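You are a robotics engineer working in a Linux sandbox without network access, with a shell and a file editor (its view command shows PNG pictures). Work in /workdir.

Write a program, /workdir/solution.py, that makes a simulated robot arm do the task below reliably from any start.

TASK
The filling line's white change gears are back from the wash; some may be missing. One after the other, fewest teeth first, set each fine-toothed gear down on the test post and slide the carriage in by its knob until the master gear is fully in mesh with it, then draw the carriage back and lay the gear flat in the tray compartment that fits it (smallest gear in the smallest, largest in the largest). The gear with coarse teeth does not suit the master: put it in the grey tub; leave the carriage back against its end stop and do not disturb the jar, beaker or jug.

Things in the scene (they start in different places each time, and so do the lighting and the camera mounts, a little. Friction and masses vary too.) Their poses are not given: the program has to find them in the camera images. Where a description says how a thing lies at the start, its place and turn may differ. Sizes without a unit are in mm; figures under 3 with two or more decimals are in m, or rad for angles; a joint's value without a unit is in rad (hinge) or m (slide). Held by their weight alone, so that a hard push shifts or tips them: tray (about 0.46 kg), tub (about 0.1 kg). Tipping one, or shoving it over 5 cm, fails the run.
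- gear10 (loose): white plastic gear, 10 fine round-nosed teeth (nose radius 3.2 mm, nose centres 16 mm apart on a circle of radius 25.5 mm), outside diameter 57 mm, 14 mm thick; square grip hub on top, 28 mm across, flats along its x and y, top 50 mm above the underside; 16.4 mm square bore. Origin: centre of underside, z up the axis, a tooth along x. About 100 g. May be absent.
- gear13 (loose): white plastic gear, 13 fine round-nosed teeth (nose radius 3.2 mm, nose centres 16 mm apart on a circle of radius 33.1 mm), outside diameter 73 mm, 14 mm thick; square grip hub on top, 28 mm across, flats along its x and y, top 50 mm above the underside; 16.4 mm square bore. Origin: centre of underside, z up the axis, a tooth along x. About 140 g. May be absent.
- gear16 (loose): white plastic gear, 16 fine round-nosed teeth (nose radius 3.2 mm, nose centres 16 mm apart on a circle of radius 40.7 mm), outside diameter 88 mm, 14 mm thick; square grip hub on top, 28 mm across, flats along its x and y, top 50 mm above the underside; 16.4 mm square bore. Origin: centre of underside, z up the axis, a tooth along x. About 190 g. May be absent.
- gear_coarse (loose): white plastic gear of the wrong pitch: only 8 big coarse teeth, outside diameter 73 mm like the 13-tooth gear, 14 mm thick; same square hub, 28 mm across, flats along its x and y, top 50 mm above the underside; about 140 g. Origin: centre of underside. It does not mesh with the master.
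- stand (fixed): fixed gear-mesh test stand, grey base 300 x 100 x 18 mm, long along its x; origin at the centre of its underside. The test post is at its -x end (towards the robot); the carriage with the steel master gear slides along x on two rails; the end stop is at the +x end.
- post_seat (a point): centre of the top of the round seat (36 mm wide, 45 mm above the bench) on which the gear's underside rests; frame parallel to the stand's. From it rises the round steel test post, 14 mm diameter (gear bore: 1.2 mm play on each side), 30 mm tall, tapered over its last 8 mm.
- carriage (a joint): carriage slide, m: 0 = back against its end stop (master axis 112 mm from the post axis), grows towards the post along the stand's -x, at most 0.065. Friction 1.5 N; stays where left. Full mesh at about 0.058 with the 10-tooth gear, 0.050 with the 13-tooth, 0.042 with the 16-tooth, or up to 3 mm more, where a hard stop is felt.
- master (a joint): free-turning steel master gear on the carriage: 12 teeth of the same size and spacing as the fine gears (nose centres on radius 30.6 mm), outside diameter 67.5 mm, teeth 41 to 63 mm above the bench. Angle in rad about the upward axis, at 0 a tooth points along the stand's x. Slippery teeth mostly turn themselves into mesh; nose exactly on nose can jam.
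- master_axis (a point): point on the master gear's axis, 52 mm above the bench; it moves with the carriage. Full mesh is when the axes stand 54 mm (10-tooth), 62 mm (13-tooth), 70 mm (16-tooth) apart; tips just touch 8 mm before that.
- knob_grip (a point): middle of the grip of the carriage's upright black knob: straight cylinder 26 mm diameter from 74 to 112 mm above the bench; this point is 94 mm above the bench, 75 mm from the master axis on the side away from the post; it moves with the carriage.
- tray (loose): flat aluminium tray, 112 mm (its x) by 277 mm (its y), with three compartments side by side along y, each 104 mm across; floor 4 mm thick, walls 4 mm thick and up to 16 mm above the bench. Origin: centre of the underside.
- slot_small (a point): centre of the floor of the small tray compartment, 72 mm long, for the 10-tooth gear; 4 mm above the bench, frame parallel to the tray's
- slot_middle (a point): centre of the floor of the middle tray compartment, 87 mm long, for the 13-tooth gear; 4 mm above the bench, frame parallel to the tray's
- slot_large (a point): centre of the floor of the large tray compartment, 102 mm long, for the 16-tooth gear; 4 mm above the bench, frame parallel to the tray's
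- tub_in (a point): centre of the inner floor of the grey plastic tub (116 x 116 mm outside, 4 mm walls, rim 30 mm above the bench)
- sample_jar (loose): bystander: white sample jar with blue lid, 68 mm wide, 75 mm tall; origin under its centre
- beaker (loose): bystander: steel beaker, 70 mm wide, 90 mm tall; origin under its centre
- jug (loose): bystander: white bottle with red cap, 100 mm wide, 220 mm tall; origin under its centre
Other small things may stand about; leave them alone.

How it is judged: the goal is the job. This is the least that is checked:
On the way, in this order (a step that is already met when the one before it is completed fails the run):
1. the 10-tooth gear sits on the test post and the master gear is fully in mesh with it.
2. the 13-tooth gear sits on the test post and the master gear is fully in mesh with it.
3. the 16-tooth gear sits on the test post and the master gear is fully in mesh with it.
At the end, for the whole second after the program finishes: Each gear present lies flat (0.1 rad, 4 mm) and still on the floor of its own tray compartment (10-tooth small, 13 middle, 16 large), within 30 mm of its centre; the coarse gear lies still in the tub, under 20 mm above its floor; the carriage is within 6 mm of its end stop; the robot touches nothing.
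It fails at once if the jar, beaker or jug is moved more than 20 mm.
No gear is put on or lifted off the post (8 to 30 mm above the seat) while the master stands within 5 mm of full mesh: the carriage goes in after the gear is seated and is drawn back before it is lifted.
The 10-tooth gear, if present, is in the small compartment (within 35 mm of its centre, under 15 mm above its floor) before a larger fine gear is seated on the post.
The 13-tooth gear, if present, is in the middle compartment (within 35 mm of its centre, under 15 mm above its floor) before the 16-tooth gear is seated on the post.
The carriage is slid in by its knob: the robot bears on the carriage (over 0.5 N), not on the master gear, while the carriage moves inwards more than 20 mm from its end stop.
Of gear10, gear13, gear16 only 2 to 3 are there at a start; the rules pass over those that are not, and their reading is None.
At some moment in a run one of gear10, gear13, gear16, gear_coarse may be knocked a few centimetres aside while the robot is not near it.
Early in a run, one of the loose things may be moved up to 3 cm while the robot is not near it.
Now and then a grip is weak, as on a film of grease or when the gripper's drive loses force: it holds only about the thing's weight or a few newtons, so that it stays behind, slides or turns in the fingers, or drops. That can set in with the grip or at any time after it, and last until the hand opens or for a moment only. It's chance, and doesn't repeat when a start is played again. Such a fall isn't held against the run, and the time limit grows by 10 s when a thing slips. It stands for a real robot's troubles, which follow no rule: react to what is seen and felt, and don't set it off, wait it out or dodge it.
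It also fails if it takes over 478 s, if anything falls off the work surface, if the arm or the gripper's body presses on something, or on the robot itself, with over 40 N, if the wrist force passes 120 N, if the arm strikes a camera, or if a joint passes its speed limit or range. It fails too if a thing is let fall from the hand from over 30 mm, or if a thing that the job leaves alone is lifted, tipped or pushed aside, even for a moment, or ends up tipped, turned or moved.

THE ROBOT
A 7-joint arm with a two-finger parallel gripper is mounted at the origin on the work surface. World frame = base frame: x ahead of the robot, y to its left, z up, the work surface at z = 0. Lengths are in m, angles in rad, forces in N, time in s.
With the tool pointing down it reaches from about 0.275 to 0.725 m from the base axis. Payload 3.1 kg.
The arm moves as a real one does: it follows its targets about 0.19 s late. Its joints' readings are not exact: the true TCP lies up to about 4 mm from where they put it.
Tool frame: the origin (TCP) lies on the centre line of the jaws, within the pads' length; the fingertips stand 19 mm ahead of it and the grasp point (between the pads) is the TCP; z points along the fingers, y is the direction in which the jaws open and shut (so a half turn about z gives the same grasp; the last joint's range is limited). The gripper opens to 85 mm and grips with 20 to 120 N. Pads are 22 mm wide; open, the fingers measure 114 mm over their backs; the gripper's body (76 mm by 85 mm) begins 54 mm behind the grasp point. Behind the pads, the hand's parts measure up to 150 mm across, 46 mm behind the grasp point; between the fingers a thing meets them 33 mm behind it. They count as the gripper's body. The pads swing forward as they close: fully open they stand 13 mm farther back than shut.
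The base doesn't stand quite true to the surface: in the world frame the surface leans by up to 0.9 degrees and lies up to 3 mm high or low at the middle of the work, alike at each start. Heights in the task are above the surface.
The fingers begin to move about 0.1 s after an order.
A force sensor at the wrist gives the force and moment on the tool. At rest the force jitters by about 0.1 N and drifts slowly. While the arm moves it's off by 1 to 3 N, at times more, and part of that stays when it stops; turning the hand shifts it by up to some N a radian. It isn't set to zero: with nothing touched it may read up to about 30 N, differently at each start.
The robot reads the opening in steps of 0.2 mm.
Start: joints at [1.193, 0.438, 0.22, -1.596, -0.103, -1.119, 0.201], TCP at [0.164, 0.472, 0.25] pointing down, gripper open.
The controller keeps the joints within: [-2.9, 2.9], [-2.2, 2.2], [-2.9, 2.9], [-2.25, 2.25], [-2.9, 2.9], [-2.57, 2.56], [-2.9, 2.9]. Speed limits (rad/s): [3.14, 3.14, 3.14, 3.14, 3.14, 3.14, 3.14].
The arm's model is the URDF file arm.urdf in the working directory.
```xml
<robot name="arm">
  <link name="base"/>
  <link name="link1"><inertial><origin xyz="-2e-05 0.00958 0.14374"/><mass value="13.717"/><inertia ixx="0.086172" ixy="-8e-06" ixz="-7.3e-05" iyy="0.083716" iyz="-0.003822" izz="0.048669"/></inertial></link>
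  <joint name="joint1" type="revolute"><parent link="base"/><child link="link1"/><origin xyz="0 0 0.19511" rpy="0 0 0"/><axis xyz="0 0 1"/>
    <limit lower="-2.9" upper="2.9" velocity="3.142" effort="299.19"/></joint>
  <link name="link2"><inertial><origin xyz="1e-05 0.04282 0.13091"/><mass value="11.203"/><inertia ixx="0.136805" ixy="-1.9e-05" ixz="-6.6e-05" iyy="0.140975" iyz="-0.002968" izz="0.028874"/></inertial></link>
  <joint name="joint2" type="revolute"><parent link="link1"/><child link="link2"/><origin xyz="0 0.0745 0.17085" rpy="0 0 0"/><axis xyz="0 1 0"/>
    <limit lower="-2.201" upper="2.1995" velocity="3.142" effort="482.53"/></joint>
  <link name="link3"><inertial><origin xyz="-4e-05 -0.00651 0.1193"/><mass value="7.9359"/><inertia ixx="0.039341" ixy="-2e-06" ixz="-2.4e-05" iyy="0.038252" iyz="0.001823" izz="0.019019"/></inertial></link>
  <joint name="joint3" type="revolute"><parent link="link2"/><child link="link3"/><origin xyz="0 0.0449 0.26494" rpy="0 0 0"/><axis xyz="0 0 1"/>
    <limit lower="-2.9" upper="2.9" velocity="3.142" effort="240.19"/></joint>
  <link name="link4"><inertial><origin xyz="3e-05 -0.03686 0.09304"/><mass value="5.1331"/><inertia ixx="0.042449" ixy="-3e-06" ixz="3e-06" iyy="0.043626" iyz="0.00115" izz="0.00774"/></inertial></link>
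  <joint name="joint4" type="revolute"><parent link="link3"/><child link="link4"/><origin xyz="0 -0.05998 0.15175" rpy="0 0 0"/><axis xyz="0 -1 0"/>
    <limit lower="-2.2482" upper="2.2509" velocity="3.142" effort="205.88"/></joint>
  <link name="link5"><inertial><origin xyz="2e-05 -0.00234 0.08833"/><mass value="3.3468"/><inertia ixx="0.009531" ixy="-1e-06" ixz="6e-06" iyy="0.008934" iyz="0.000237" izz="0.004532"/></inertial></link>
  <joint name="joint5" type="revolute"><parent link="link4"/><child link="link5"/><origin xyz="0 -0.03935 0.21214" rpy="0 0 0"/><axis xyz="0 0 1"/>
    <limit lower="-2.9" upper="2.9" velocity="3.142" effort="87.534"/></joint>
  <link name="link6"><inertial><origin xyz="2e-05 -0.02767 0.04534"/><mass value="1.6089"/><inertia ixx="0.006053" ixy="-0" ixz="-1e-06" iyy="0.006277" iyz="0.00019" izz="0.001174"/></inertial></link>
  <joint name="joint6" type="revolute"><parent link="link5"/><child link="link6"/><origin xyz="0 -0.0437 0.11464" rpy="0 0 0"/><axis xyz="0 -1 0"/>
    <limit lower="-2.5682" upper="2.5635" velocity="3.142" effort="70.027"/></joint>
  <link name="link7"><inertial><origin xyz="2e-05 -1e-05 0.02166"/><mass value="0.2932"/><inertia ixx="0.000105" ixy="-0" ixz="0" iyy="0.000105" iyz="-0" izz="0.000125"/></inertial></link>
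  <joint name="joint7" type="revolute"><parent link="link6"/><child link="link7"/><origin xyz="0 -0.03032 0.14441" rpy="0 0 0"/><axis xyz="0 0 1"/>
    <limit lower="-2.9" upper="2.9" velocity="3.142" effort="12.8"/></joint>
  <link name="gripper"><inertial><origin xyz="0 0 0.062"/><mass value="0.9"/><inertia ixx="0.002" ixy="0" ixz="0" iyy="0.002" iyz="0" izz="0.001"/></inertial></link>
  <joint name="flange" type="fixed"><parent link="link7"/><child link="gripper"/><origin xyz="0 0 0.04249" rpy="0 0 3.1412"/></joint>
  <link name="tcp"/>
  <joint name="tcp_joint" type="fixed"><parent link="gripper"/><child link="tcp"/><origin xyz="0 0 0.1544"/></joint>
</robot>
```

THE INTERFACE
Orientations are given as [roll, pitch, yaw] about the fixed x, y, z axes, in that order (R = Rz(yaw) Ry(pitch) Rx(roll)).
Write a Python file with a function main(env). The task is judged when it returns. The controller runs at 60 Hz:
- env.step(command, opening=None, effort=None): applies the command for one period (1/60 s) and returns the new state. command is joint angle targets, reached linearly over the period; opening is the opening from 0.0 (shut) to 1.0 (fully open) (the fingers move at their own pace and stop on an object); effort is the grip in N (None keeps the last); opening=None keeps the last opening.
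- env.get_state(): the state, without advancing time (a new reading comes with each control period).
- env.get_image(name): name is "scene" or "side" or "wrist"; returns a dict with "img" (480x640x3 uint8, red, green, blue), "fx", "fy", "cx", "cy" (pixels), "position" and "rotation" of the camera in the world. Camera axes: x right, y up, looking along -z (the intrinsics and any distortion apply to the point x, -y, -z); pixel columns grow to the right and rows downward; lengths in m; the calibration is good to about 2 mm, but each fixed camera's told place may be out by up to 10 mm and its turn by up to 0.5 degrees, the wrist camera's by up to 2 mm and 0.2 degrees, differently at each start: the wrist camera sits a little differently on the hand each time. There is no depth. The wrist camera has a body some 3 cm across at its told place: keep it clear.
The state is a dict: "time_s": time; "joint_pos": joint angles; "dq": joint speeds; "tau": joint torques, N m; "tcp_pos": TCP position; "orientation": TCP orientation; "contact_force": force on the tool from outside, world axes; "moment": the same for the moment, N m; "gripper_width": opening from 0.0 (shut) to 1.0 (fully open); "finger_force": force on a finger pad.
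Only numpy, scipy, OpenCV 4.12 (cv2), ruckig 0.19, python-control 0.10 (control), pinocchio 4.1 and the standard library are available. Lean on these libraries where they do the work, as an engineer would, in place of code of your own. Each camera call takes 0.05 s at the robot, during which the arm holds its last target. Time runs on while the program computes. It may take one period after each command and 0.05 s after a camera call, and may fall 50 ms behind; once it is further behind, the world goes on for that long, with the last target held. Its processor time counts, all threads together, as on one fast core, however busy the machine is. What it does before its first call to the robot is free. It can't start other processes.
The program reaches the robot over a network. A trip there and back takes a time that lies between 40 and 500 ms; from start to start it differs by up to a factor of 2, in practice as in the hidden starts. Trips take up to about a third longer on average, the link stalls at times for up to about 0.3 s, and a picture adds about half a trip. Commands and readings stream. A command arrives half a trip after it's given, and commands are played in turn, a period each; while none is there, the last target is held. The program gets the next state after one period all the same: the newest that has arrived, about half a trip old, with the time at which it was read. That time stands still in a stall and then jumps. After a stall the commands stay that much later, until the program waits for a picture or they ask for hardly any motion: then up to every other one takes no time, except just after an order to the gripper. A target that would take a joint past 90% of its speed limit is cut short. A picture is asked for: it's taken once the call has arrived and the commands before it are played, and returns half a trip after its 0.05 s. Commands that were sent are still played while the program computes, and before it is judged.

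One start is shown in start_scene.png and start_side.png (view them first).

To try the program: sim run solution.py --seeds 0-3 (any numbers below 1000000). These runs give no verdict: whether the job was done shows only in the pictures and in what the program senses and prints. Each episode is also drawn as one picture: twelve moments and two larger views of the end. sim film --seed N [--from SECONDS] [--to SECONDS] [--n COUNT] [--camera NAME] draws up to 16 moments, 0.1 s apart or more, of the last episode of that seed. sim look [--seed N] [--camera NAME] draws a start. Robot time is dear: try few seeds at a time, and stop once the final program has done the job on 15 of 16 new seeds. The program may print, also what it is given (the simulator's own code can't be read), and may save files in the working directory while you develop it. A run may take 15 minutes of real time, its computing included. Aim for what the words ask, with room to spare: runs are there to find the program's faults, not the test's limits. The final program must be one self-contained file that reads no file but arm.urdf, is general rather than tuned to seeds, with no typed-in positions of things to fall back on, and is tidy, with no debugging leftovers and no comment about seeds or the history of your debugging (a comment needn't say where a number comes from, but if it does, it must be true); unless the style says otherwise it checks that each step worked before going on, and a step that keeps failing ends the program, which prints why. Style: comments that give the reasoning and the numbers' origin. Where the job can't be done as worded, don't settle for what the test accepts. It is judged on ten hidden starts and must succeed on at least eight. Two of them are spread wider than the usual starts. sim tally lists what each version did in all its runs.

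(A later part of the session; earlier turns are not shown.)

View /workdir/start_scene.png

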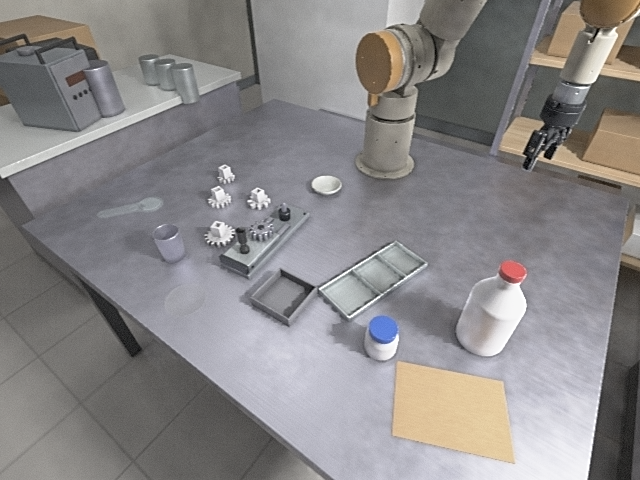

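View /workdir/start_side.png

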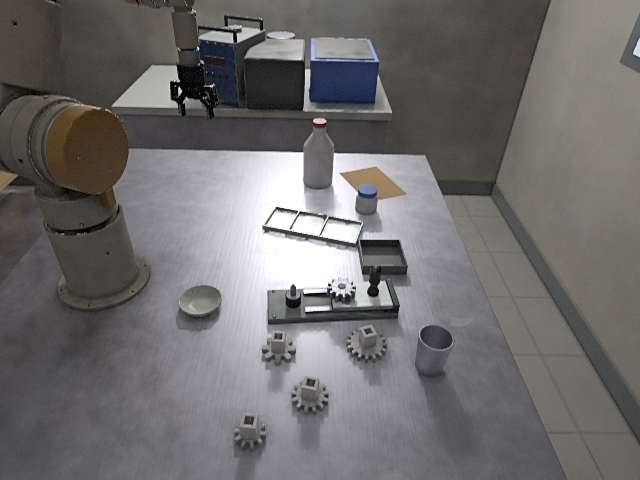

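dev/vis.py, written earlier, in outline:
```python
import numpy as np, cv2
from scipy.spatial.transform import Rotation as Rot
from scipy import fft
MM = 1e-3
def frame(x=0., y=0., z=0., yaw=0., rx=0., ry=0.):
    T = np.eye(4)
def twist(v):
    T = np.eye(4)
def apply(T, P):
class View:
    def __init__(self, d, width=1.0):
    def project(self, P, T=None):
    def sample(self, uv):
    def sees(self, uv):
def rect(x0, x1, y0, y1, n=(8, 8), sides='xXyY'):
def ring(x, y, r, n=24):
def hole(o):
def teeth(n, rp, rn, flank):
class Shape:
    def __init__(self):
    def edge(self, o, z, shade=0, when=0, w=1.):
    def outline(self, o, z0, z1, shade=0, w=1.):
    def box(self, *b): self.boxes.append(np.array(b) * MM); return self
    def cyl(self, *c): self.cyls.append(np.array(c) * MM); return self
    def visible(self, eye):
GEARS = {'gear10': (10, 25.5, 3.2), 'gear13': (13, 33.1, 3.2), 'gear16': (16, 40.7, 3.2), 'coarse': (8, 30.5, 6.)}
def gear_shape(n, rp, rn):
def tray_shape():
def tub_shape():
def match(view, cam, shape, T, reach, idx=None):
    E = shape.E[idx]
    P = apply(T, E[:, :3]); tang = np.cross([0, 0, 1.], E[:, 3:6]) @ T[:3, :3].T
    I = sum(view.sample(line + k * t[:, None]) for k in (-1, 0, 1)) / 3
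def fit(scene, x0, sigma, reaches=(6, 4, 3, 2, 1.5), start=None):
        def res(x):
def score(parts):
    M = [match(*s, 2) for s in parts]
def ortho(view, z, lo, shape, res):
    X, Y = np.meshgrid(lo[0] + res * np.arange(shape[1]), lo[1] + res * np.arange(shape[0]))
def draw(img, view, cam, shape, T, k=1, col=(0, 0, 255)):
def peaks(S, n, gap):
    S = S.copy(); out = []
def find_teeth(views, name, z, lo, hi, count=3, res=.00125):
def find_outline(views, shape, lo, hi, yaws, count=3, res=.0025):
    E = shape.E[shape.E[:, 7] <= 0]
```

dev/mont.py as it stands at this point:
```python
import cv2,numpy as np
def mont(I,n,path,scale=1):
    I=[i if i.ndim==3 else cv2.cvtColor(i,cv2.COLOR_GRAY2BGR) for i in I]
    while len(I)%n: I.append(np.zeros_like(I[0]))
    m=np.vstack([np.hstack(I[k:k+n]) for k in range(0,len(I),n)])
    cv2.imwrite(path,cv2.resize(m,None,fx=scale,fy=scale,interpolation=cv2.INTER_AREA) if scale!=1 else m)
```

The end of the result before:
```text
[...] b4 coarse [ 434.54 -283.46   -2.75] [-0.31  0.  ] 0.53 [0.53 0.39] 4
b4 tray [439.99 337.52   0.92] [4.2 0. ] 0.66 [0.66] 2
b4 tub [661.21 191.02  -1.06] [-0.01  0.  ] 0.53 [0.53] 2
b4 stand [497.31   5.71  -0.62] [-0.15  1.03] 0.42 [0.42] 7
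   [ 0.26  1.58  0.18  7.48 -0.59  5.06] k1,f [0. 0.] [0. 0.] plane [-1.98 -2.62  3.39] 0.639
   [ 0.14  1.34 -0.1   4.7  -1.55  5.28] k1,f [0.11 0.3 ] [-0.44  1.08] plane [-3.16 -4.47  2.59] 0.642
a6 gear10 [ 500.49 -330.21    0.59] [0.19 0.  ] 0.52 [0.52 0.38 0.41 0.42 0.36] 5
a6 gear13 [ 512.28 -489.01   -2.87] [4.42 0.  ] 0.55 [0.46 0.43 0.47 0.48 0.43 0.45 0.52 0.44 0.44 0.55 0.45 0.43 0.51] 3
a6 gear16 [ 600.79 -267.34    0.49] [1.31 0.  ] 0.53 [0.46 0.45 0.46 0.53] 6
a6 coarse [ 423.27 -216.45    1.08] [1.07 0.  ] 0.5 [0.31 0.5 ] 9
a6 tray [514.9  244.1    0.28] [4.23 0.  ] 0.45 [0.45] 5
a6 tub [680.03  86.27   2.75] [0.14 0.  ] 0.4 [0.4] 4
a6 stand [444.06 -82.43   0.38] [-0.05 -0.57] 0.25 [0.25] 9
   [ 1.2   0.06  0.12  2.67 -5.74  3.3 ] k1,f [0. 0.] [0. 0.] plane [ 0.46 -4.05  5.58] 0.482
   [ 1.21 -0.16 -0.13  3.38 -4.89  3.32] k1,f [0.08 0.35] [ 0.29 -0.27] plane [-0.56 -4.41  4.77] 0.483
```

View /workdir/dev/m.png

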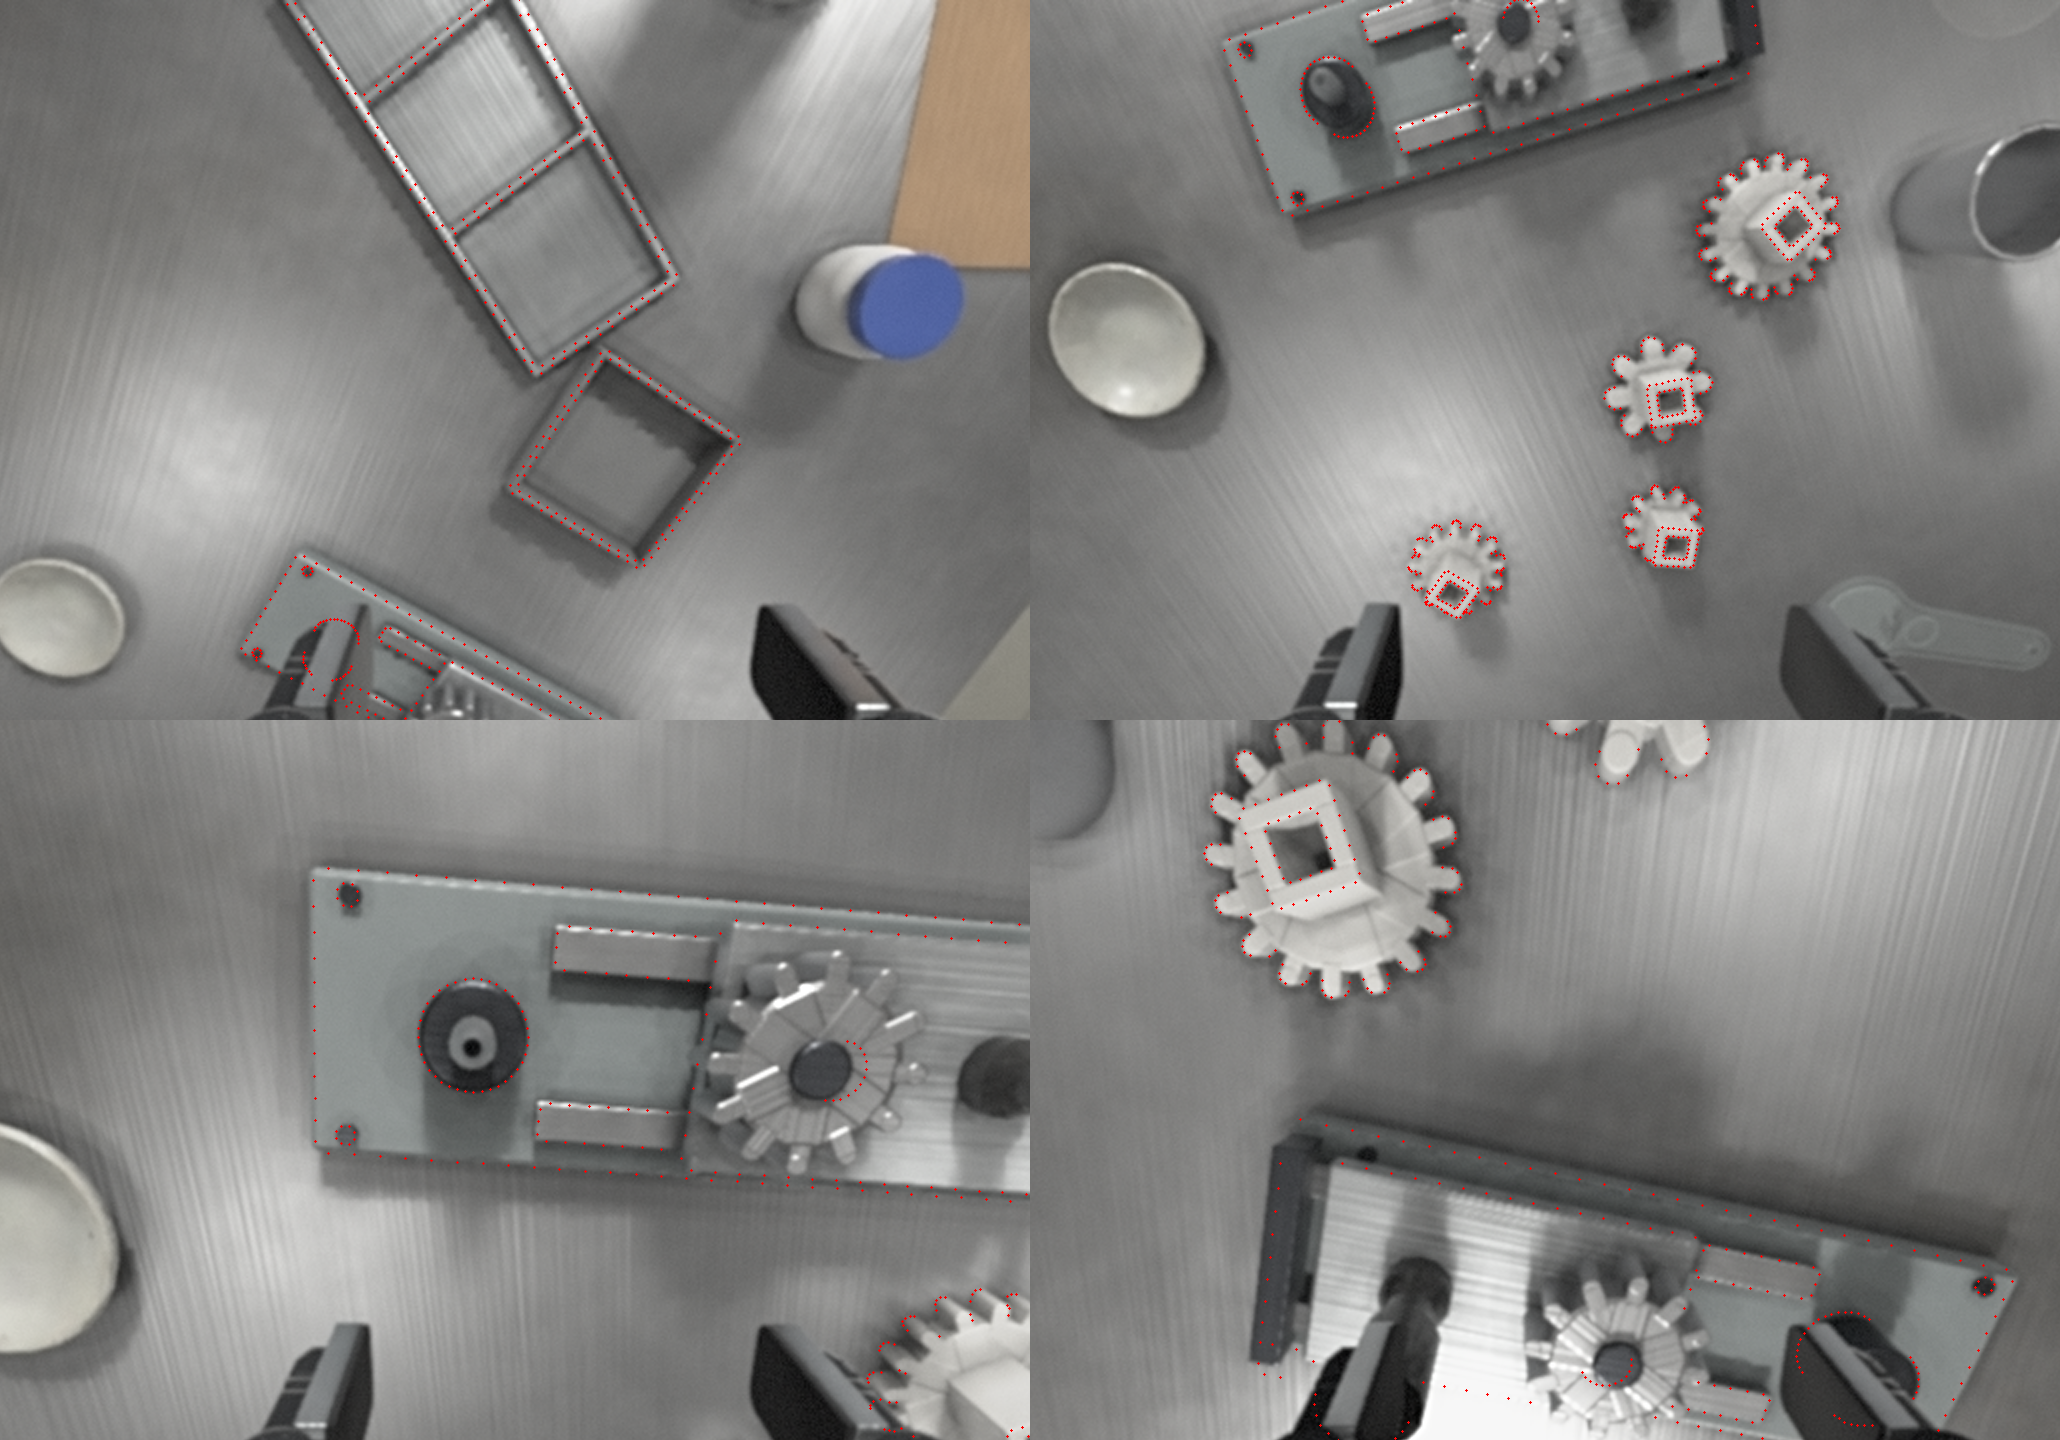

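```bash
cd /workdir/dev; cat > t3.py <<'E'
from vis import *
import pickle,time,sys
from mont import *
np.set_printoptions(precision=1,suppress=True,linewidth=250)
R=pickle.load(open('ba.pkl','rb'))
SH={n:gear_shape(*g) for n,g in GEARS.items()}; SH['tray']=tray_shape(); SH['tub']=tub_shape()
G=dict(G0); G.update(px0=-28,px1=112,ex0=225,ex1=237,ez=48); keys=[k for k in G if k not in('screw2','tipr')]
import functools
@functools.lru_cache(100)
def shp(t): return stand_shapes({**G,**dict(zip(keys,t))})
print(keys)
for it in range(3):
  A=[];I=[]
  for k in R:
    L=pickle.load(open(f'data/{k}.pkl','rb'))[2:]; V=[View(d,d['st']['gripper_width']) for d in L]
    names,x=R[k]; ng=len(keys); si=13+5*names.index('stand')
    def scene(x,only=None):
        out=[]; b,c=shp(tuple(x[-ng:]))
        for v in V:
            cam=v.T@twist(x[:6])
            for i,n in enumerate(names):
                if only and n!=only: continue
                p=x[13+5*i:18+5*i]; T=frame(p[0],p[1],p[2]+x[10]+x[11]*(p[0]-.5)+x[12]*p[1],p[3],x[12],-x[11])
                if np.abs(v.project(T[:3,3])-[320,200]).max()>380: continue
                out+=[(v,cam,b,T),(v,cam,c,T@frame(.112-p[4]))] if n=='stand' else [(v,cam,SH[n],T)]
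        return out
    x0=np.r_[x,[G[a] for a in keys]]; x0[6:10]=0; x0[15:-ng:5]=0
    ss=np.arange(-.003,.04,.001); sc=[]
    for s in ss:
        x0[si+4]=s; sc.append(score(scene(x0,'stand')[1::2]))
    x0[si+4]=ss[np.argmax(sc)]
    sg=np.r_[[.002]*3,[.006]*3,np.zeros(4),.005,.02,.02,np.concatenate([[.005,.005,.0003,.05,.005*(n=='stand')] for n in names]),[2]*ng]
    x,s=fit(scene,x0,sg,(6,5,4,3,2,2,1.5,1.5) if it==0 else (3,3,2,2,1.5)); print(k,round(x[si+4]*1e3,1),x[-ng:],x[:6]*1e3,x[10:13]*1e3,round(s,2)); A.append(x[-ng:])
    for j in ([6,8] if k!='a6' else [6,9]):
        v=V[j]; im=cv2.resize(v.rgb[...,::-1],None,fx=2,fy=2,interpolation=cv2.INTER_CUBIC)
        for p in scene(x,'stand'):
            if p[0] is v: draw(im,*p,k=2)
        if k in('a6','b4','b1'): I.append(im[:640,250:1280] if j==6 else im[:640,:1030])
  G.update(zip(keys,np.median(A,0))); print({k:round(float(v),1) for k,v in G.items()})
mont(I,2,'m.png')
E
OMP_NUM_THREADS=1 python t3.py
```

View /workdir/dev/m.png

```text
['bx0', 'screw', 'screwy', 'screwz', 'screwr', 'rx', 'ry0', 'ry1', 'rz', 'px0', 'px1', 'py', 'pz', 'capr', 'capz', 'ex0', 'ex1', 'ey', 'ez', 'kz']
b0 8.6 [-58.6 -44.8  41.7  19.6   4.2  24.9  22.5  37.   26.4 -25.8 112.   42.1  35.7   8.6  67.9 225.  236.7  44.2  47.3 112.4] [-0.7  0.2 -0.   7.3  1.6  5.2] [ -0.4 -10.7   4.4] 0.63
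b1 16.8 [-58.2 -45.4  41.9  19.5   4.2  25.   22.8  36.9  25.7 -26.5 112.   40.8  36.6   9.1  65.8 225.  235.2  44.9  45.9 112.3] [ 1.5 -0.  -0.2  6.6  0.2  4.8] [-1.2 -4.5  2.9] 0.62
b2 6.9 [-58.7 -44.9  41.8  19.8   3.9  25.6  22.4  37.1  26.2 -28.7 112.   42.4  31.3   8.7  66.4 225.  236.6  44.9  47.1 112.1] [ 0.5 -0.4 -0.3  6.  -2.3  1.3] [-0.8 -3.6  4.7] 0.63
b3 17.7 [-57.7 -44.9  41.8  19.6   4.   25.4  22.4  37.1  26.4 -27.8 112.   41.5  37.9   9.3  67.  225.  236.4  44.3  46.9 112.5] [-0.   1.1  0.3  6.2  0.3  4. ] [ 0.  -7.3  3.3] 0.67
b4 7.1 [-58.1 -44.8  42.   19.4   3.9  25.1  22.5  37.1  26.  -29.9 112.   41.9  37.4   8.5  65.7 225.  235.8  44.3  47.  113.9] [ 0.4  1.6  0.2  7.6 -0.8  4.9] [-1.9 -2.7  3.6] 0.67
a6 0.1 [-57.9 -43.9  43.   18.6   3.   25.   22.7  37.   26.7 -24.7 112.   41.1  37.5   8.7  66.6 225.6 238.2  44.8  48.8 111.3] [ 1.2 -0.1  0.1  2.2 -5.6  3.1] [ 0.5 -5.3  5.6] 0.5
{'bx0': -58.1, 'screw': -44.9, 'screwy': 41.9, 'screw2': 212.0, 'screwz': 19.6, 'screwr': 4.0, 'rx': 25.1, 'ry0': 22.5, 'ry1': 37.1, 'rz': 26.3, 'px0': -27.2, 'px1': 112.0, 'py': 41.7, 'pz': 37.0, 'capr': 8.7, 'capz': 66.5, 'ex0': 225.0, 'ex1': 236.5, 'ey': 44.6, 'ez': 47.1, 'tipr': 2.5, 'kz': 112.3}
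b0 8.6 [-58.7 -44.9  41.6  19.7   4.2  24.9  22.5  37.   26.2 -26.  112.   41.8  37.5   8.6  67.8 225.  236.7  44.   46.6 111.9] [-0.6  0.2 -0.   7.1  1.5  5.3] [-0.3 -9.2  3.8] 0.63
b1 16.8 [-58.2 -45.4  41.9  19.5   4.2  25.   22.8  36.9  25.8 -24.8 112.   43.   32.8   9.2  65.7 225.  235.5  44.4  45.6 111.5] [ 1.4 -0.1 -0.2  6.4  0.2  5. ] [-1.2 -5.2  3. ] 0.61
b2 6.9 [-58.7 -44.9  41.9  19.7   4.   25.5  22.4  37.2  25.7 -27.7 112.   42.2  35.8   8.7  66.2 225.  237.   43.   46.  112.3] [ 0.4 -0.6 -0.4  5.9 -2.1  1.6] [-0.9 -3.2  4.4] 0.63
b3 17.3 [-57.7 -44.9  41.8  19.5   4.   25.4  22.4  37.1  26.2 -26.8 112.   41.5  37.7   8.9  67.3 225.  236.5  44.3  46.5 111.7] [0.1 1.1 0.4 6.4 0.2 3.8] [ 0.1 -7.1  3.3] 0.67
b4 7.1 [-58.1 -44.8  41.9  19.3   4.   25.1  22.5  37.1  26.  -24.9 112.   41.8  37.5   8.5  65.8 225.  236.1  44.1  46.5 111.6] [ 0.3  1.6  0.2  7.6 -0.7  4.9] [-1.9 -3.1  3.6] 0.67
a6 -0.3 [-57.6 -43.4  42.9  18.2   3.   25.2  22.7  37.   26.7 -24.7 112.   41.5  37.6   8.7  66.7 225.  236.8  44.   46.7 111.7] [ 1.2 -0.1  0.1  2.1 -5.5  3.2] [ 0.5 -5.1  5.2] 0.5
{'bx0': -58.1, 'screw': -44.9, 'screwy': 41.9, 'screw2': 212.0, 'screwz': 19.5, 'screwr': 4.0, 'rx': 25.2, 'ry0': 22.5, 'ry1': 37.1, 'rz': 26.1, 'px0': -25.4, 'px1': 112.0, 'py': 41.8, 'pz': 37.5, 'capr': 8.7, 'capz': 66.5, 'ex0': 225.0, 'ex1': 236.6, 'ey': 44.1, 'ez': 46.5, 'tipr': 2.5, 'kz': 111.7}
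b0 8.5 [-58.7 -44.9  41.6  19.8   4.2  24.9  22.5  37.   26.2 -24.  112.   41.8  37.6   8.5  67.8 225.  236.8  44.   46.1 111.7] [-0.7  0.2 -0.   7.2  1.5  5.2] [-0.3 -8.9  3.8] 0.63
b1 16.8 [-58.2 -45.3  41.9  19.4   4.2  25.   22.8  36.9  25.8 -23.7 112.   43.   32.9   9.2  65.7 225.  235.9  43.7  45.1 111.5] [ 1.4 -0.1 -0.2  6.4  0.2  4.9] [-1.1 -5.2  2.9] 0.61
b2 6.9 [-58.7 -44.9  41.9  19.7   4.   25.5  22.4  37.2  25.7 -24.6 112.   42.2  35.7   8.7  66.3 225.  237.1  43.   45.7 111.7] [ 0.4 -0.6 -0.4  5.9 -2.1  1.5] [-0.9 -3.1  4.5] 0.63
b3 16.6 [-57.7 -44.9  41.8  19.5   4.   25.4  22.4  37.1  26.2 -25.2 112.   41.5  37.6   8.3  66.8 225.  236.6  44.2  46.2 111.5] [0.1 1.1 0.4 6.5 0.3 3.7] [ 0.1 -7.1  3.3] 0.67
b4 7.1 [-58.1 -44.8  41.9  19.3   3.9  25.1  22.5  37.1  26.  -24.8 112.   41.8  37.5   8.5  65.7 225.  236.3  44.   46.1 111.6] [ 0.4  1.6  0.2  7.6 -0.7  4.9] [-1.9 -3.   3.7] 0.67
a6 -0.3 [-57.6 -43.5  42.9  18.1   3.   25.1  22.7  37.   26.7 -24.6 112.   41.5  37.6   8.6  66.7 225.  236.8  43.2  46.1 111.7] [ 1.2 -0.1  0.1  2.1 -5.5  3.2] [ 0.5 -5.3  5.2] 0.5
{'bx0': -58.1, 'screw': -44.9, 'screwy': 41.9, 'screw2': 212.0, 'screwz': 19.4, 'screwr': 4.0, 'rx': 25.1, 'ry0': 22.5, 'ry1': 37.1, 'rz': 26.1, 'px0': -24.6, 'px1': 112.0, 'py': 41.8, 'pz': 37.6, 'capr': 8.6, 'capz': 66.5, 'ex0': 225.0, 'ex1': 236.7, 'ey': 43.8, 'ez': 46.1, 'tipr': 2.5, 'kz': 111.6}
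```

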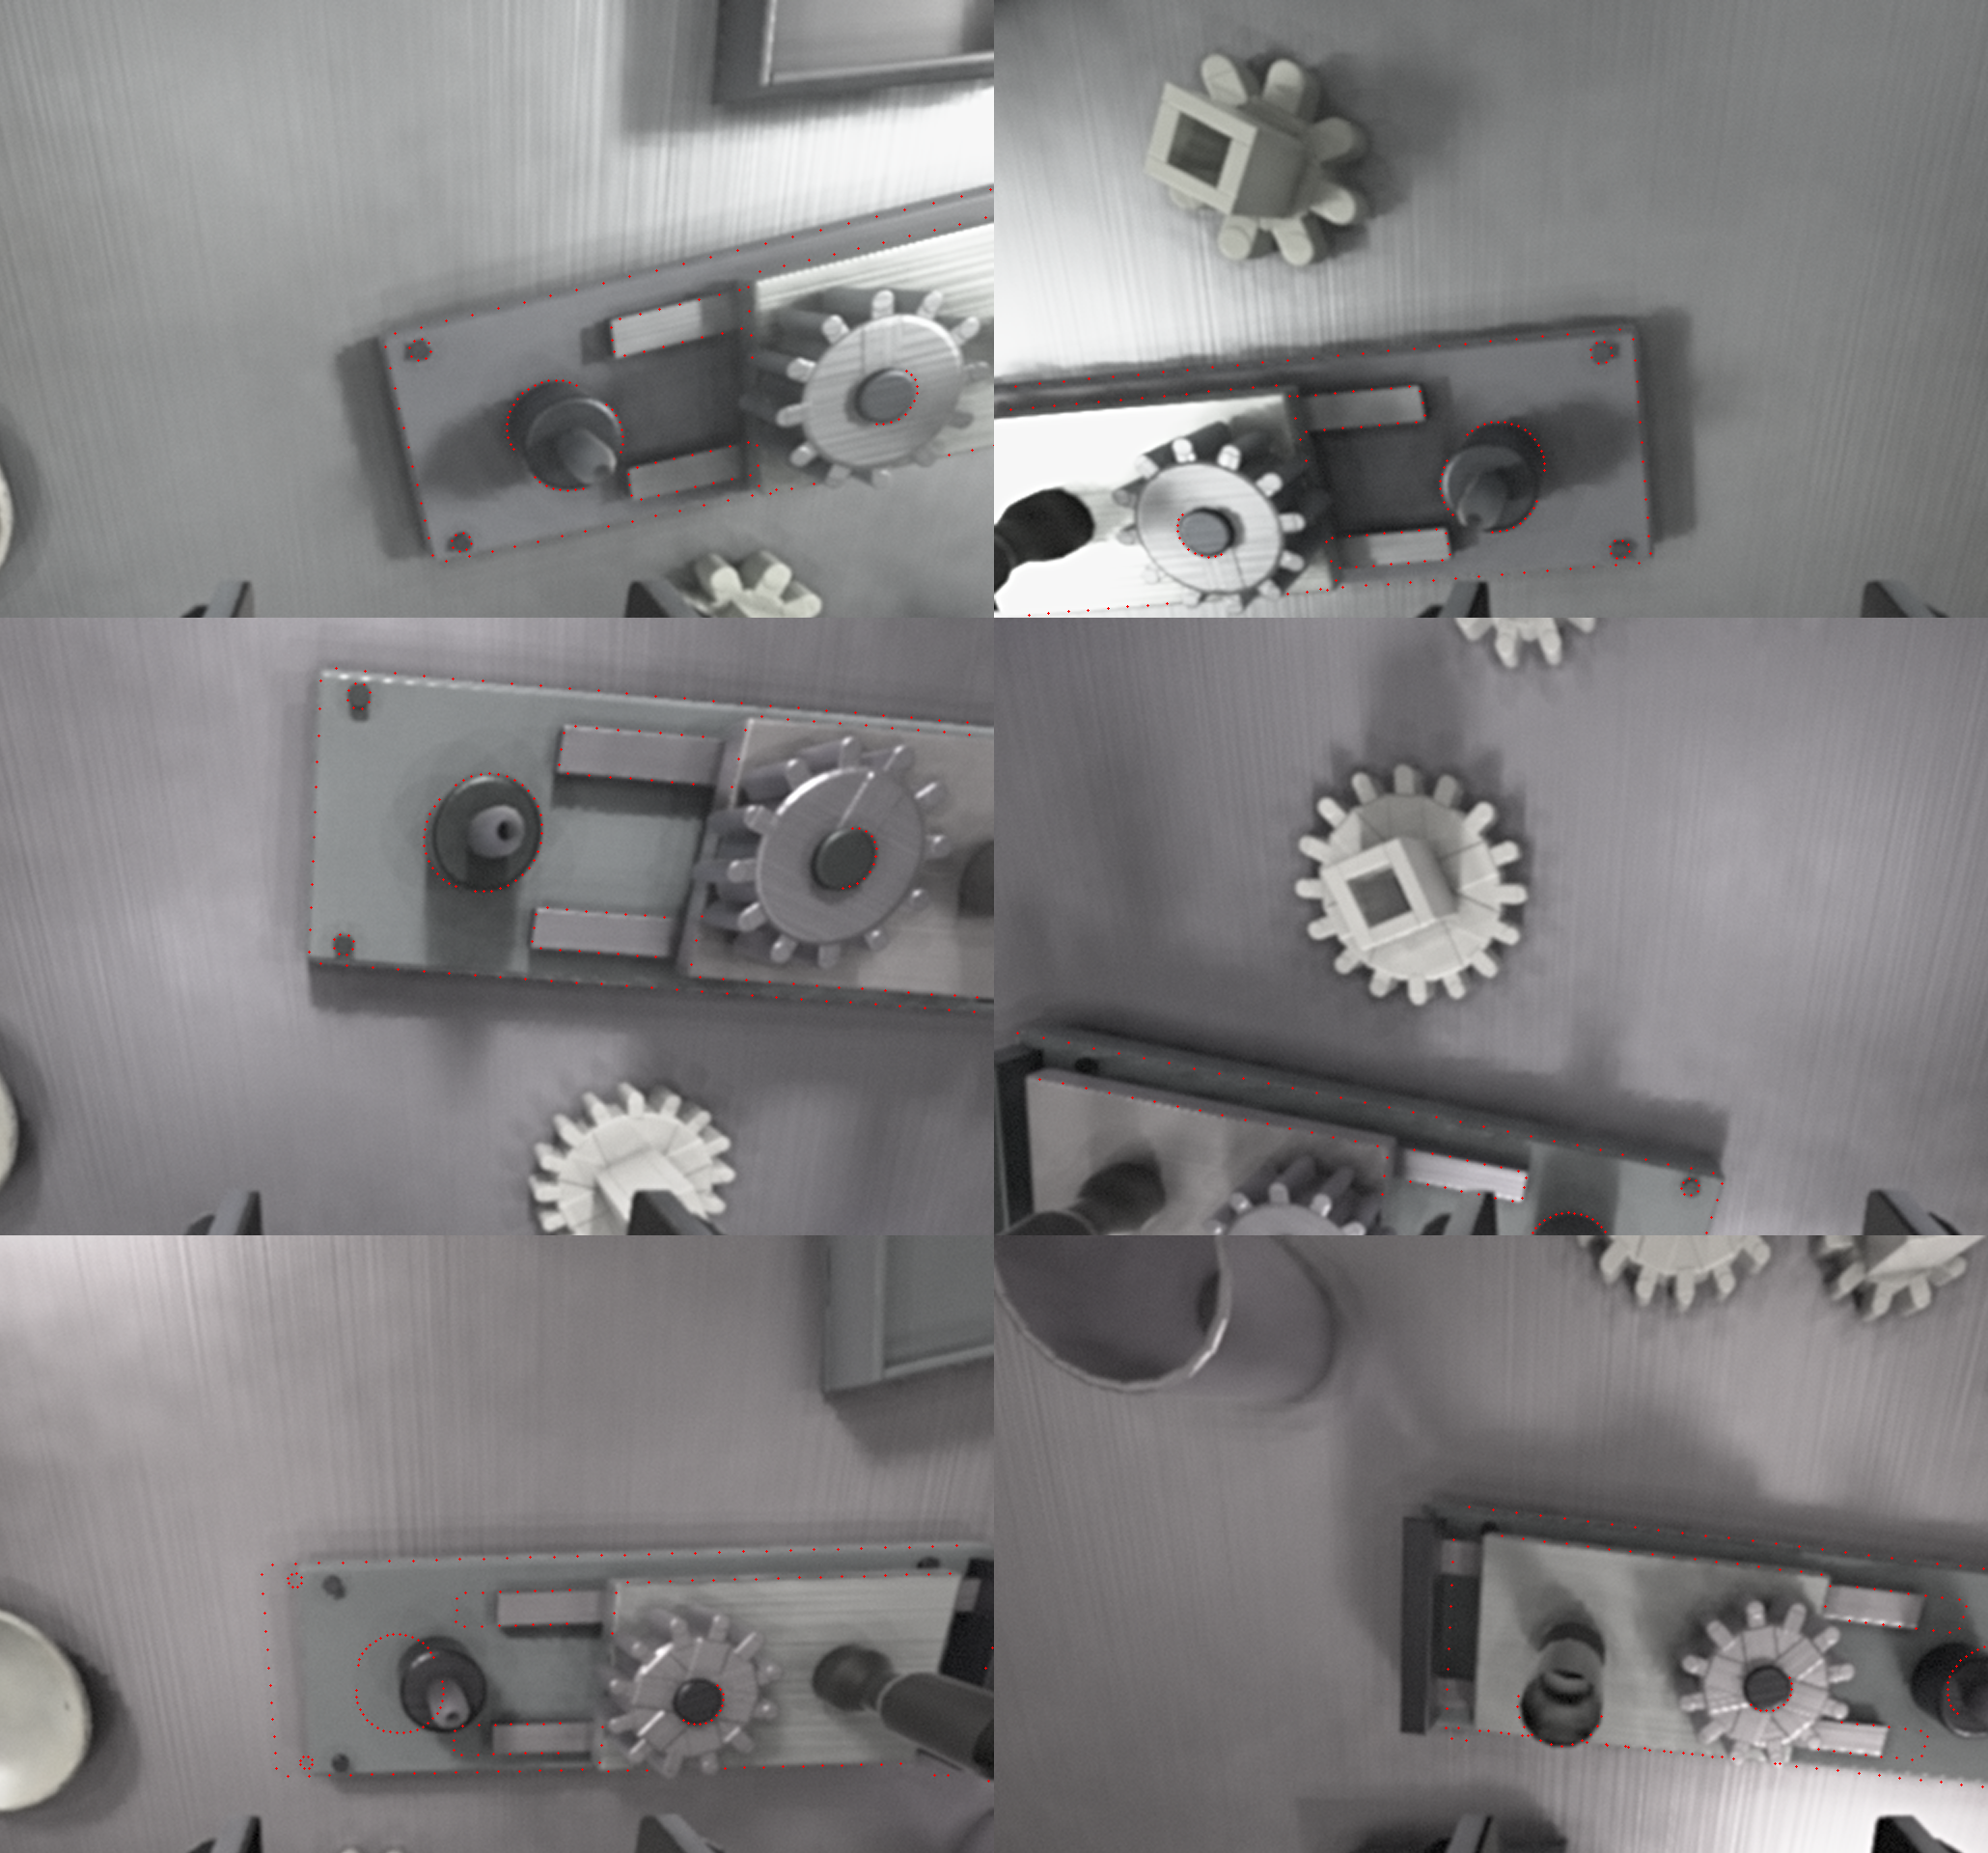

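```bash
cd /workdir; cat > solution.py <<'E'
"""Try the change gears on the mesh stand and put them away.

Everything is found by fitting edge models of the parts to wrist-camera pictures.  A sweep over the
bench finds the parts; pictures of the post from several wrist angles then give both the post's
place and the error of the camera's mount.  Each pick follows a fresh look, the gear is measured in
the hand before it is set down, and each result is looked at before the next step.

Lengths are in m, except the outlines of the parts, which are in mm.
"""
from collections import namedtuple
from dataclasses import dataclass

import cv2
import numpy as np
import pinocchio as pin
import ruckig
from scipy import fft
from scipy.spatial.transform import Rotation

MM = 1e-3
DT = 1 / 60
TRIES = 5                   # of any one step, before the program gives up

# Teeth: count, radius of the nose centres, nose radius (mm).  From the task, except the coarse
# gear's 6 mm nose, which is measured in pictures.
TEETH = {'gear10': (10, 25.5, 3.2), 'gear13': (13, 33.1, 3.2), 'gear16': (16, 40.7, 3.2),
         'gear_coarse': (8, 30.5, 6.0), 'master': (12, 30.6, 3.2)}
FINE = ('gear10', 'gear13', 'gear16')
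FULL_MESH = {'gear10': 0.058, 'gear13': 0.050, 'gear16': 0.042}     # carriage travel
# Compartment centres along the tray's y: 4 mm walls around lengths of 72, 87 and 102 mm.
SLOT_Y = {'gear10': -0.0985, 'gear13': -0.015, 'gear16': 0.0835}
FLOOR = 0.004               # of tray and tub
SEAT, POST_TOP, TAPER = 0.045, 0.075, 0.008
MASTER_X, KNOB_X, KNOB_Z = 0.112, 0.187, 0.094      # from the post's foot, carriage at its stop
HUB, KNOB = 0.028, 0.026    # widths in the jaws

JAW = 0.085
# TCP above the gear's underside: the fingertips (19 mm ahead) stay 5 mm clear of the 14 mm teeth.
GRASP_Z = 0.038
PICK_OPENING = 0.048        # 10 mm on each side of the hub, and still slim between neighbours
GRIP_N = 40
TOUCH_N = 6                 # twice the 3 N by which the force reading is off in motion
GOOD_FIT = 0.4              # edge score; see edge_score


class Failure(Exception):
    """A step cannot be done; the program ends."""


class Retry(Exception):
    """A step went wrong in a way that a fresh look and another try may mend."""


# ---------------------------------------------------------------------------------------- geometry

def frame(x=0., y=0., z=0., yaw=0., rx=0., ry=0.):
    """Pose turned by yaw about its own axis, which leans by the rotation vector (rx, ry, 0)."""
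    c, s = np.cos(yaw), np.sin(yaw)
    T = np.eye(4)
    T[:3, :3] = pin.exp3(np.array([rx, ry, 0.])) @ [[c, -s, 0], [s, c, 0], [0, 0, 1]]
    T[:3, 3] = x, y, z
    return T


def unframe(T):
    """The six numbers from which frame() makes T."""
    axis = np.cross([0, 0, 1], T[:3, 2])
    lean = axis / np.sinc(tilt(T) / np.pi)
    R = pin.exp3(-lean) @ T[:3, :3]
    return np.r_[T[:3, 3], np.arctan2(R[1, 0], R[0, 0]), lean[:2]]


def twist(v):
    """Pose from a shift and a rotation vector."""
    return pin.SE3(pin.exp3(np.array(v[3:6], float)), np.array(v[:3], float)).homogeneous


def tilt(T):
    return np.arccos(np.clip(T[2, 2], -1, 1))


def apply(T, points):
    return points @ T[:3, :3].T + T[:3, 3]


def relative(A, B):
    return np.linalg.solve(A, B)


def wrap(angle, period=2 * np.pi):
    return (angle + period / 2) % period - period / 2


# ------------------------------------------------------------------------------------- edge models
# An outline is an array of rows (x, y, outward normal x, outward normal y), in mm.

def rect(x0, x1, y0, y1, count, sides='xXyY'):
    """Rectangle with count = (points along x, along y); x names the side at x0, X that at x1."""
    xs, ys = (a + (b - a) * (np.arange(n) + .5) / n for a, b, n in ((x0, x1, count[0]), (y0, y1, count[1])))
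    rows = {'x': [(x0, y, -1, 0) for y in ys], 'X': [(x1, y, 1, 0) for y in ys],
            'y': [(x, y0, 0, -1) for x in xs], 'Y': [(x, y1, 0, 1) for x in xs]}
    return np.vstack([rows[side] for side in sides]).astype(float)


def ring(x, y, radius, count):
    a = (np.arange(count) + .5) * 2 * np.pi / count
    return np.c_[x + radius * np.cos(a), y + radius * np.sin(a), np.cos(a), np.sin(a)]


def hole(outline):
    return outline * [1, 1, -1, -1]


def teeth(count, circle, nose):
    """Round noses with a short piece of each flank."""
    normal = np.exp(1j * np.radians([-90, -75, -38, 0, 38, 75, 90]))
    point = circle + nose * normal - [2.5, 0, 0, 0, 0, 0, 2.5]
    turn = np.exp(2j * np.pi * np.arange(count) / count)
    point, normal = np.outer(turn, point).ravel(), np.outer(turn, normal).ravel()
    return np.c_[point.real, point.imag, normal.real, normal.imag]


class Shape:
    """Level edges of a part, and the upright boxes and cylinders that can hide them."""

    def __init__(self):
        self.points, self.normals = np.zeros((0, 3)), np.zeros((0, 3))
        self.shade, self.facing, self.weight = np.zeros((3, 0))
        self.boxes, self.cylinders = [], []

    def edge(self, outline, z, shade=0, facing=0, weight=1):
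        """shade: +1 if the part is usually lighter than what lies beside it, -1 if darker.
        facing: +1 to use the edge only where its wall faces the camera, -1 only where not."""
        ones = np.ones(len(outline))
        self.points = np.vstack([self.points, np.c_[outline[:, :2], z * ones] * MM])
        self.normals = np.vstack([self.normals, np.c_[outline[:, 2:], 0 * ones]])
        self.shade = np.r_[self.shade, shade * ones]
        self.facing = np.r_[self.facing, facing * ones]
        self.weight = np.r_[self.weight, weight * ones]
        return self

    def silhouette(self, outline, z0, z1, shade, weight=1):
        """An upright prism shows its foot on the near side and its top on the far side."""
        return self.edge(outline, z0, shade, 1, weight).edge(outline, z1, shade, -1, weight)

    def box(self, x0, x1, y0, y1, z0, z1):
        self.boxes.append(np.array([x0, x1, y0, y1, z0, z1]) * MM)
        return self

    def cylinder(self, x, y, radius, z0, z1):
        self.cylinders.append(np.array([x, y, radius, z0, z1]) * MM)
        return self

    def visible(self, eye):
        """Mask of the edge points seen from eye, which is given in the part's frame."""
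        skin = 0.3 * MM         # keeps a body from hiding its own edges
        xy, z = self.points[:, :2], self.points[:, 2]
        ray = eye - self.points
        seen = self.facing * (self.normals * ray).sum(1) >= 0
        slope = ray[:, :2] / ray[:, 2:] + 1e-9
        for x0, x1, y0, y1, z0, z1 in self.boxes:
            rise = (np.array([[[x0 + skin, y0 + skin]], [[x1 - skin, y1 - skin]]]) - xy) / slope
            enter = np.maximum(rise.min(0).max(1), np.maximum(z0 - z, skin))
            seen &= enter >= np.minimum(rise.max(0).min(1), z1 - z)
        for x, y, radius, z0, z1 in self.cylinders:
            low, high, centre = np.maximum(z0 - z, 0), z1 - z, [x, y] - xy
            rise = np.clip((centre * slope).sum(1) / (slope ** 2).sum(1), low, high)
            miss = np.linalg.norm(centre - slope * rise[:, None], axis=1)
            seen &= (high <= low + skin) | (miss >= radius - skin)
        return seen


def gear_shape(count, circle, nose):
    shape = Shape().silhouette(teeth(count, circle, nose), 0, 14, 1)
    shape.edge(rect(-14, 14, -14, 14, (7, 7)), 50)
    shape.edge(hole(rect(-8.2, 8.2, -8.2, 8.2, (5, 5))), 50, 1, weight=2)
    shape.box(-14, 14, -14, 14, 14, 50).cylinder(0, 0, circle - 2 * nose, 0, 14)
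    for a in 2 * np.pi * np.arange(count) / count:
        shape.cylinder(circle * np.cos(a), circle * np.sin(a), nose, 0, 14)
    return shape


def tray_shape():
    shape = Shape().edge(rect(-56, 56, -138.5, 138.5, (12, 30)), 16)
    for name, length in zip(FINE, (72, 87, 102)):
        y = SLOT_Y[name] / MM
        shape.edge(hole(rect(-52, 52, y - length / 2, y + length / 2, (12, 9))), 16)
    return shape


def stand_shape():
    """Origin at the post's foot.  Screws, rails, end stop and the post's tip are not in the task;
    their sizes, and the post's place on the base, are measured in wrist pictures."""
    shape = Shape().edge(rect(-58, 242, -50, 50, (24, 14), 'xyY'), 18)
    for y in (-1, 1):
        shape.edge(ring(-45, 42 * y, 4, 10), 19.5, -1)
        shape.edge(rect(25, 66, 30 * y - 7.2, 30 * y + 7.2, (6, 5), 'xyY'), 26)
    shape.silhouette(ring(0, 0, 18, 40), 18, 45, -1, weight=2)
    shape.edge(ring(0, 0, 2.7, 10), 75, -1)
    shape.edge(rect(225, 236.7, -44, 44, (2, 10), 'XyY'), 46, -1, facing=-1)
    return shape.cylinder(0, 0, 18, 18, 45).cylinder(0, 0, 7, 45, 67).cylinder(180, 0, 20, 38, 112)


def carriage_shape():
    """Origin below the master's axis.  The plate and the master's cap are measured in pictures."""
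    shape = Shape().edge(rect(-25, 110, -42, 42, (12, 10), 'xyY'), 38)
    shape.silhouette(ring(0, 0, 8.7, 28), 63, 66.5, -1, weight=2)
    shape.edge(ring(75, 0, 13, 28), 112, -1, facing=-1)
    return shape.cylinder(0, 0, 30, 41, 63).cylinder(75, 0, 13, 38, 112)


SHAPES = {name: gear_shape(*TEETH[name]) for name in FINE + ('gear_coarse',)}
SHAPES.update(
    tray=tray_shape(), stand=stand_shape(), carriage=carriage_shape(),
    tub=Shape().edge(rect(-58, 58, -58, 58, (14, 14)), 30).edge(hole(rect(-54, 54, -54, 54, (14, 14))), 30),
    beaker=Shape().edge(ring(0, 0, 34, 60), 90))


# ------------------------------------------------------------------------------------------ vision

class View:
    """A picture and its camera.  Camera axes here: x right, y down, looking along z."""

    def __init__(self, shot, hand=None, opening=JAW):
        self.rgb, self.hand = shot['img'], hand
        grey = cv2.cvtColor(self.rgb, cv2.COLOR_RGB2GRAY).astype(np.float32)
        self.grey = cv2.GaussianBlur(grey, (0, 0), 0.7)
        self.focal, self.centre = np.array([shot['fx'], shot['fy']]), np.array([shot['cx'], shot['cy']])
        self.told = np.eye(4)
        self.told[:3, :3] = Rotation.from_euler('xyz', shot['rotation']).as_matrix() * [1, -1, -1]
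        self.told[:3, 3] = shot['position']
        self.camera = self.told
        self.clear = np.zeros(grey.shape, np.uint8)
        self.clear[4:-4, 4:-4] = 1
        if hand is not None:
            # The gripper's outline, traced in wrist pictures; each pad moves 98 pixels as it opens.
            h = 98 * opening / JAW
            tip = 278 + 16 * (opening / JAW) ** 2
            corners = [(0, 350), (200 - h, 345), (305 - h, tip), (362 - h, tip), (366 - h, 372), (320, 400),
                       (385 + .9 * h, 400), (347 + h, 335), (347 + h, tip), (385 + h, tip), (470 + h, 345),
                       (640, 355), (640, 480), (0, 480)]
            cv2.fillPoly(self.clear, [np.int32(corners)], 0)

    def project(self, points, camera=None):
        camera = self.camera if camera is None else camera
        p = (points - camera[:3, 3]) @ camera[:3, :3]
        return p[..., :2] / np.maximum(p[..., 2:], 1e-3) * self.focal + self.centre

    def at_height(self, pixel, z):
        ray = self.camera[:3, :3] @ np.r_[(pixel - self.centre) / self.focal, 1]
        return self.camera[:3, 3] + ray * (z - self.camera[2, 3]) / ray[2]

    def sample(self, pixels):
        return cv2.remap(self.grey, pixels.astype(np.float32), None, cv2.INTER_LINEAR)

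    def shows(self, pixels):
        i = np.clip(np.rint(pixels), 0, np.array(self.clear.shape[::-1]) - 1).astype(int)
        return self.clear[i[..., 1], i[..., 0]] > 0

    def plan(self, z, corner, size, cell):
        """The level plane at height z as seen from straight above, and where it is in view."""
        x, y = np.meshgrid(corner[0] + cell * np.arange(size[1]), corner[1] + cell * np.arange(size[0]))
        corners = np.array([(x[i, j], y[i, j], z) for i in (0, -1) for j in (0, -1)])
        p = (corners - self.camera[:3, 3]) @ self.camera[:3, :3]
        cells = (corners[:, :2] - corner) / cell
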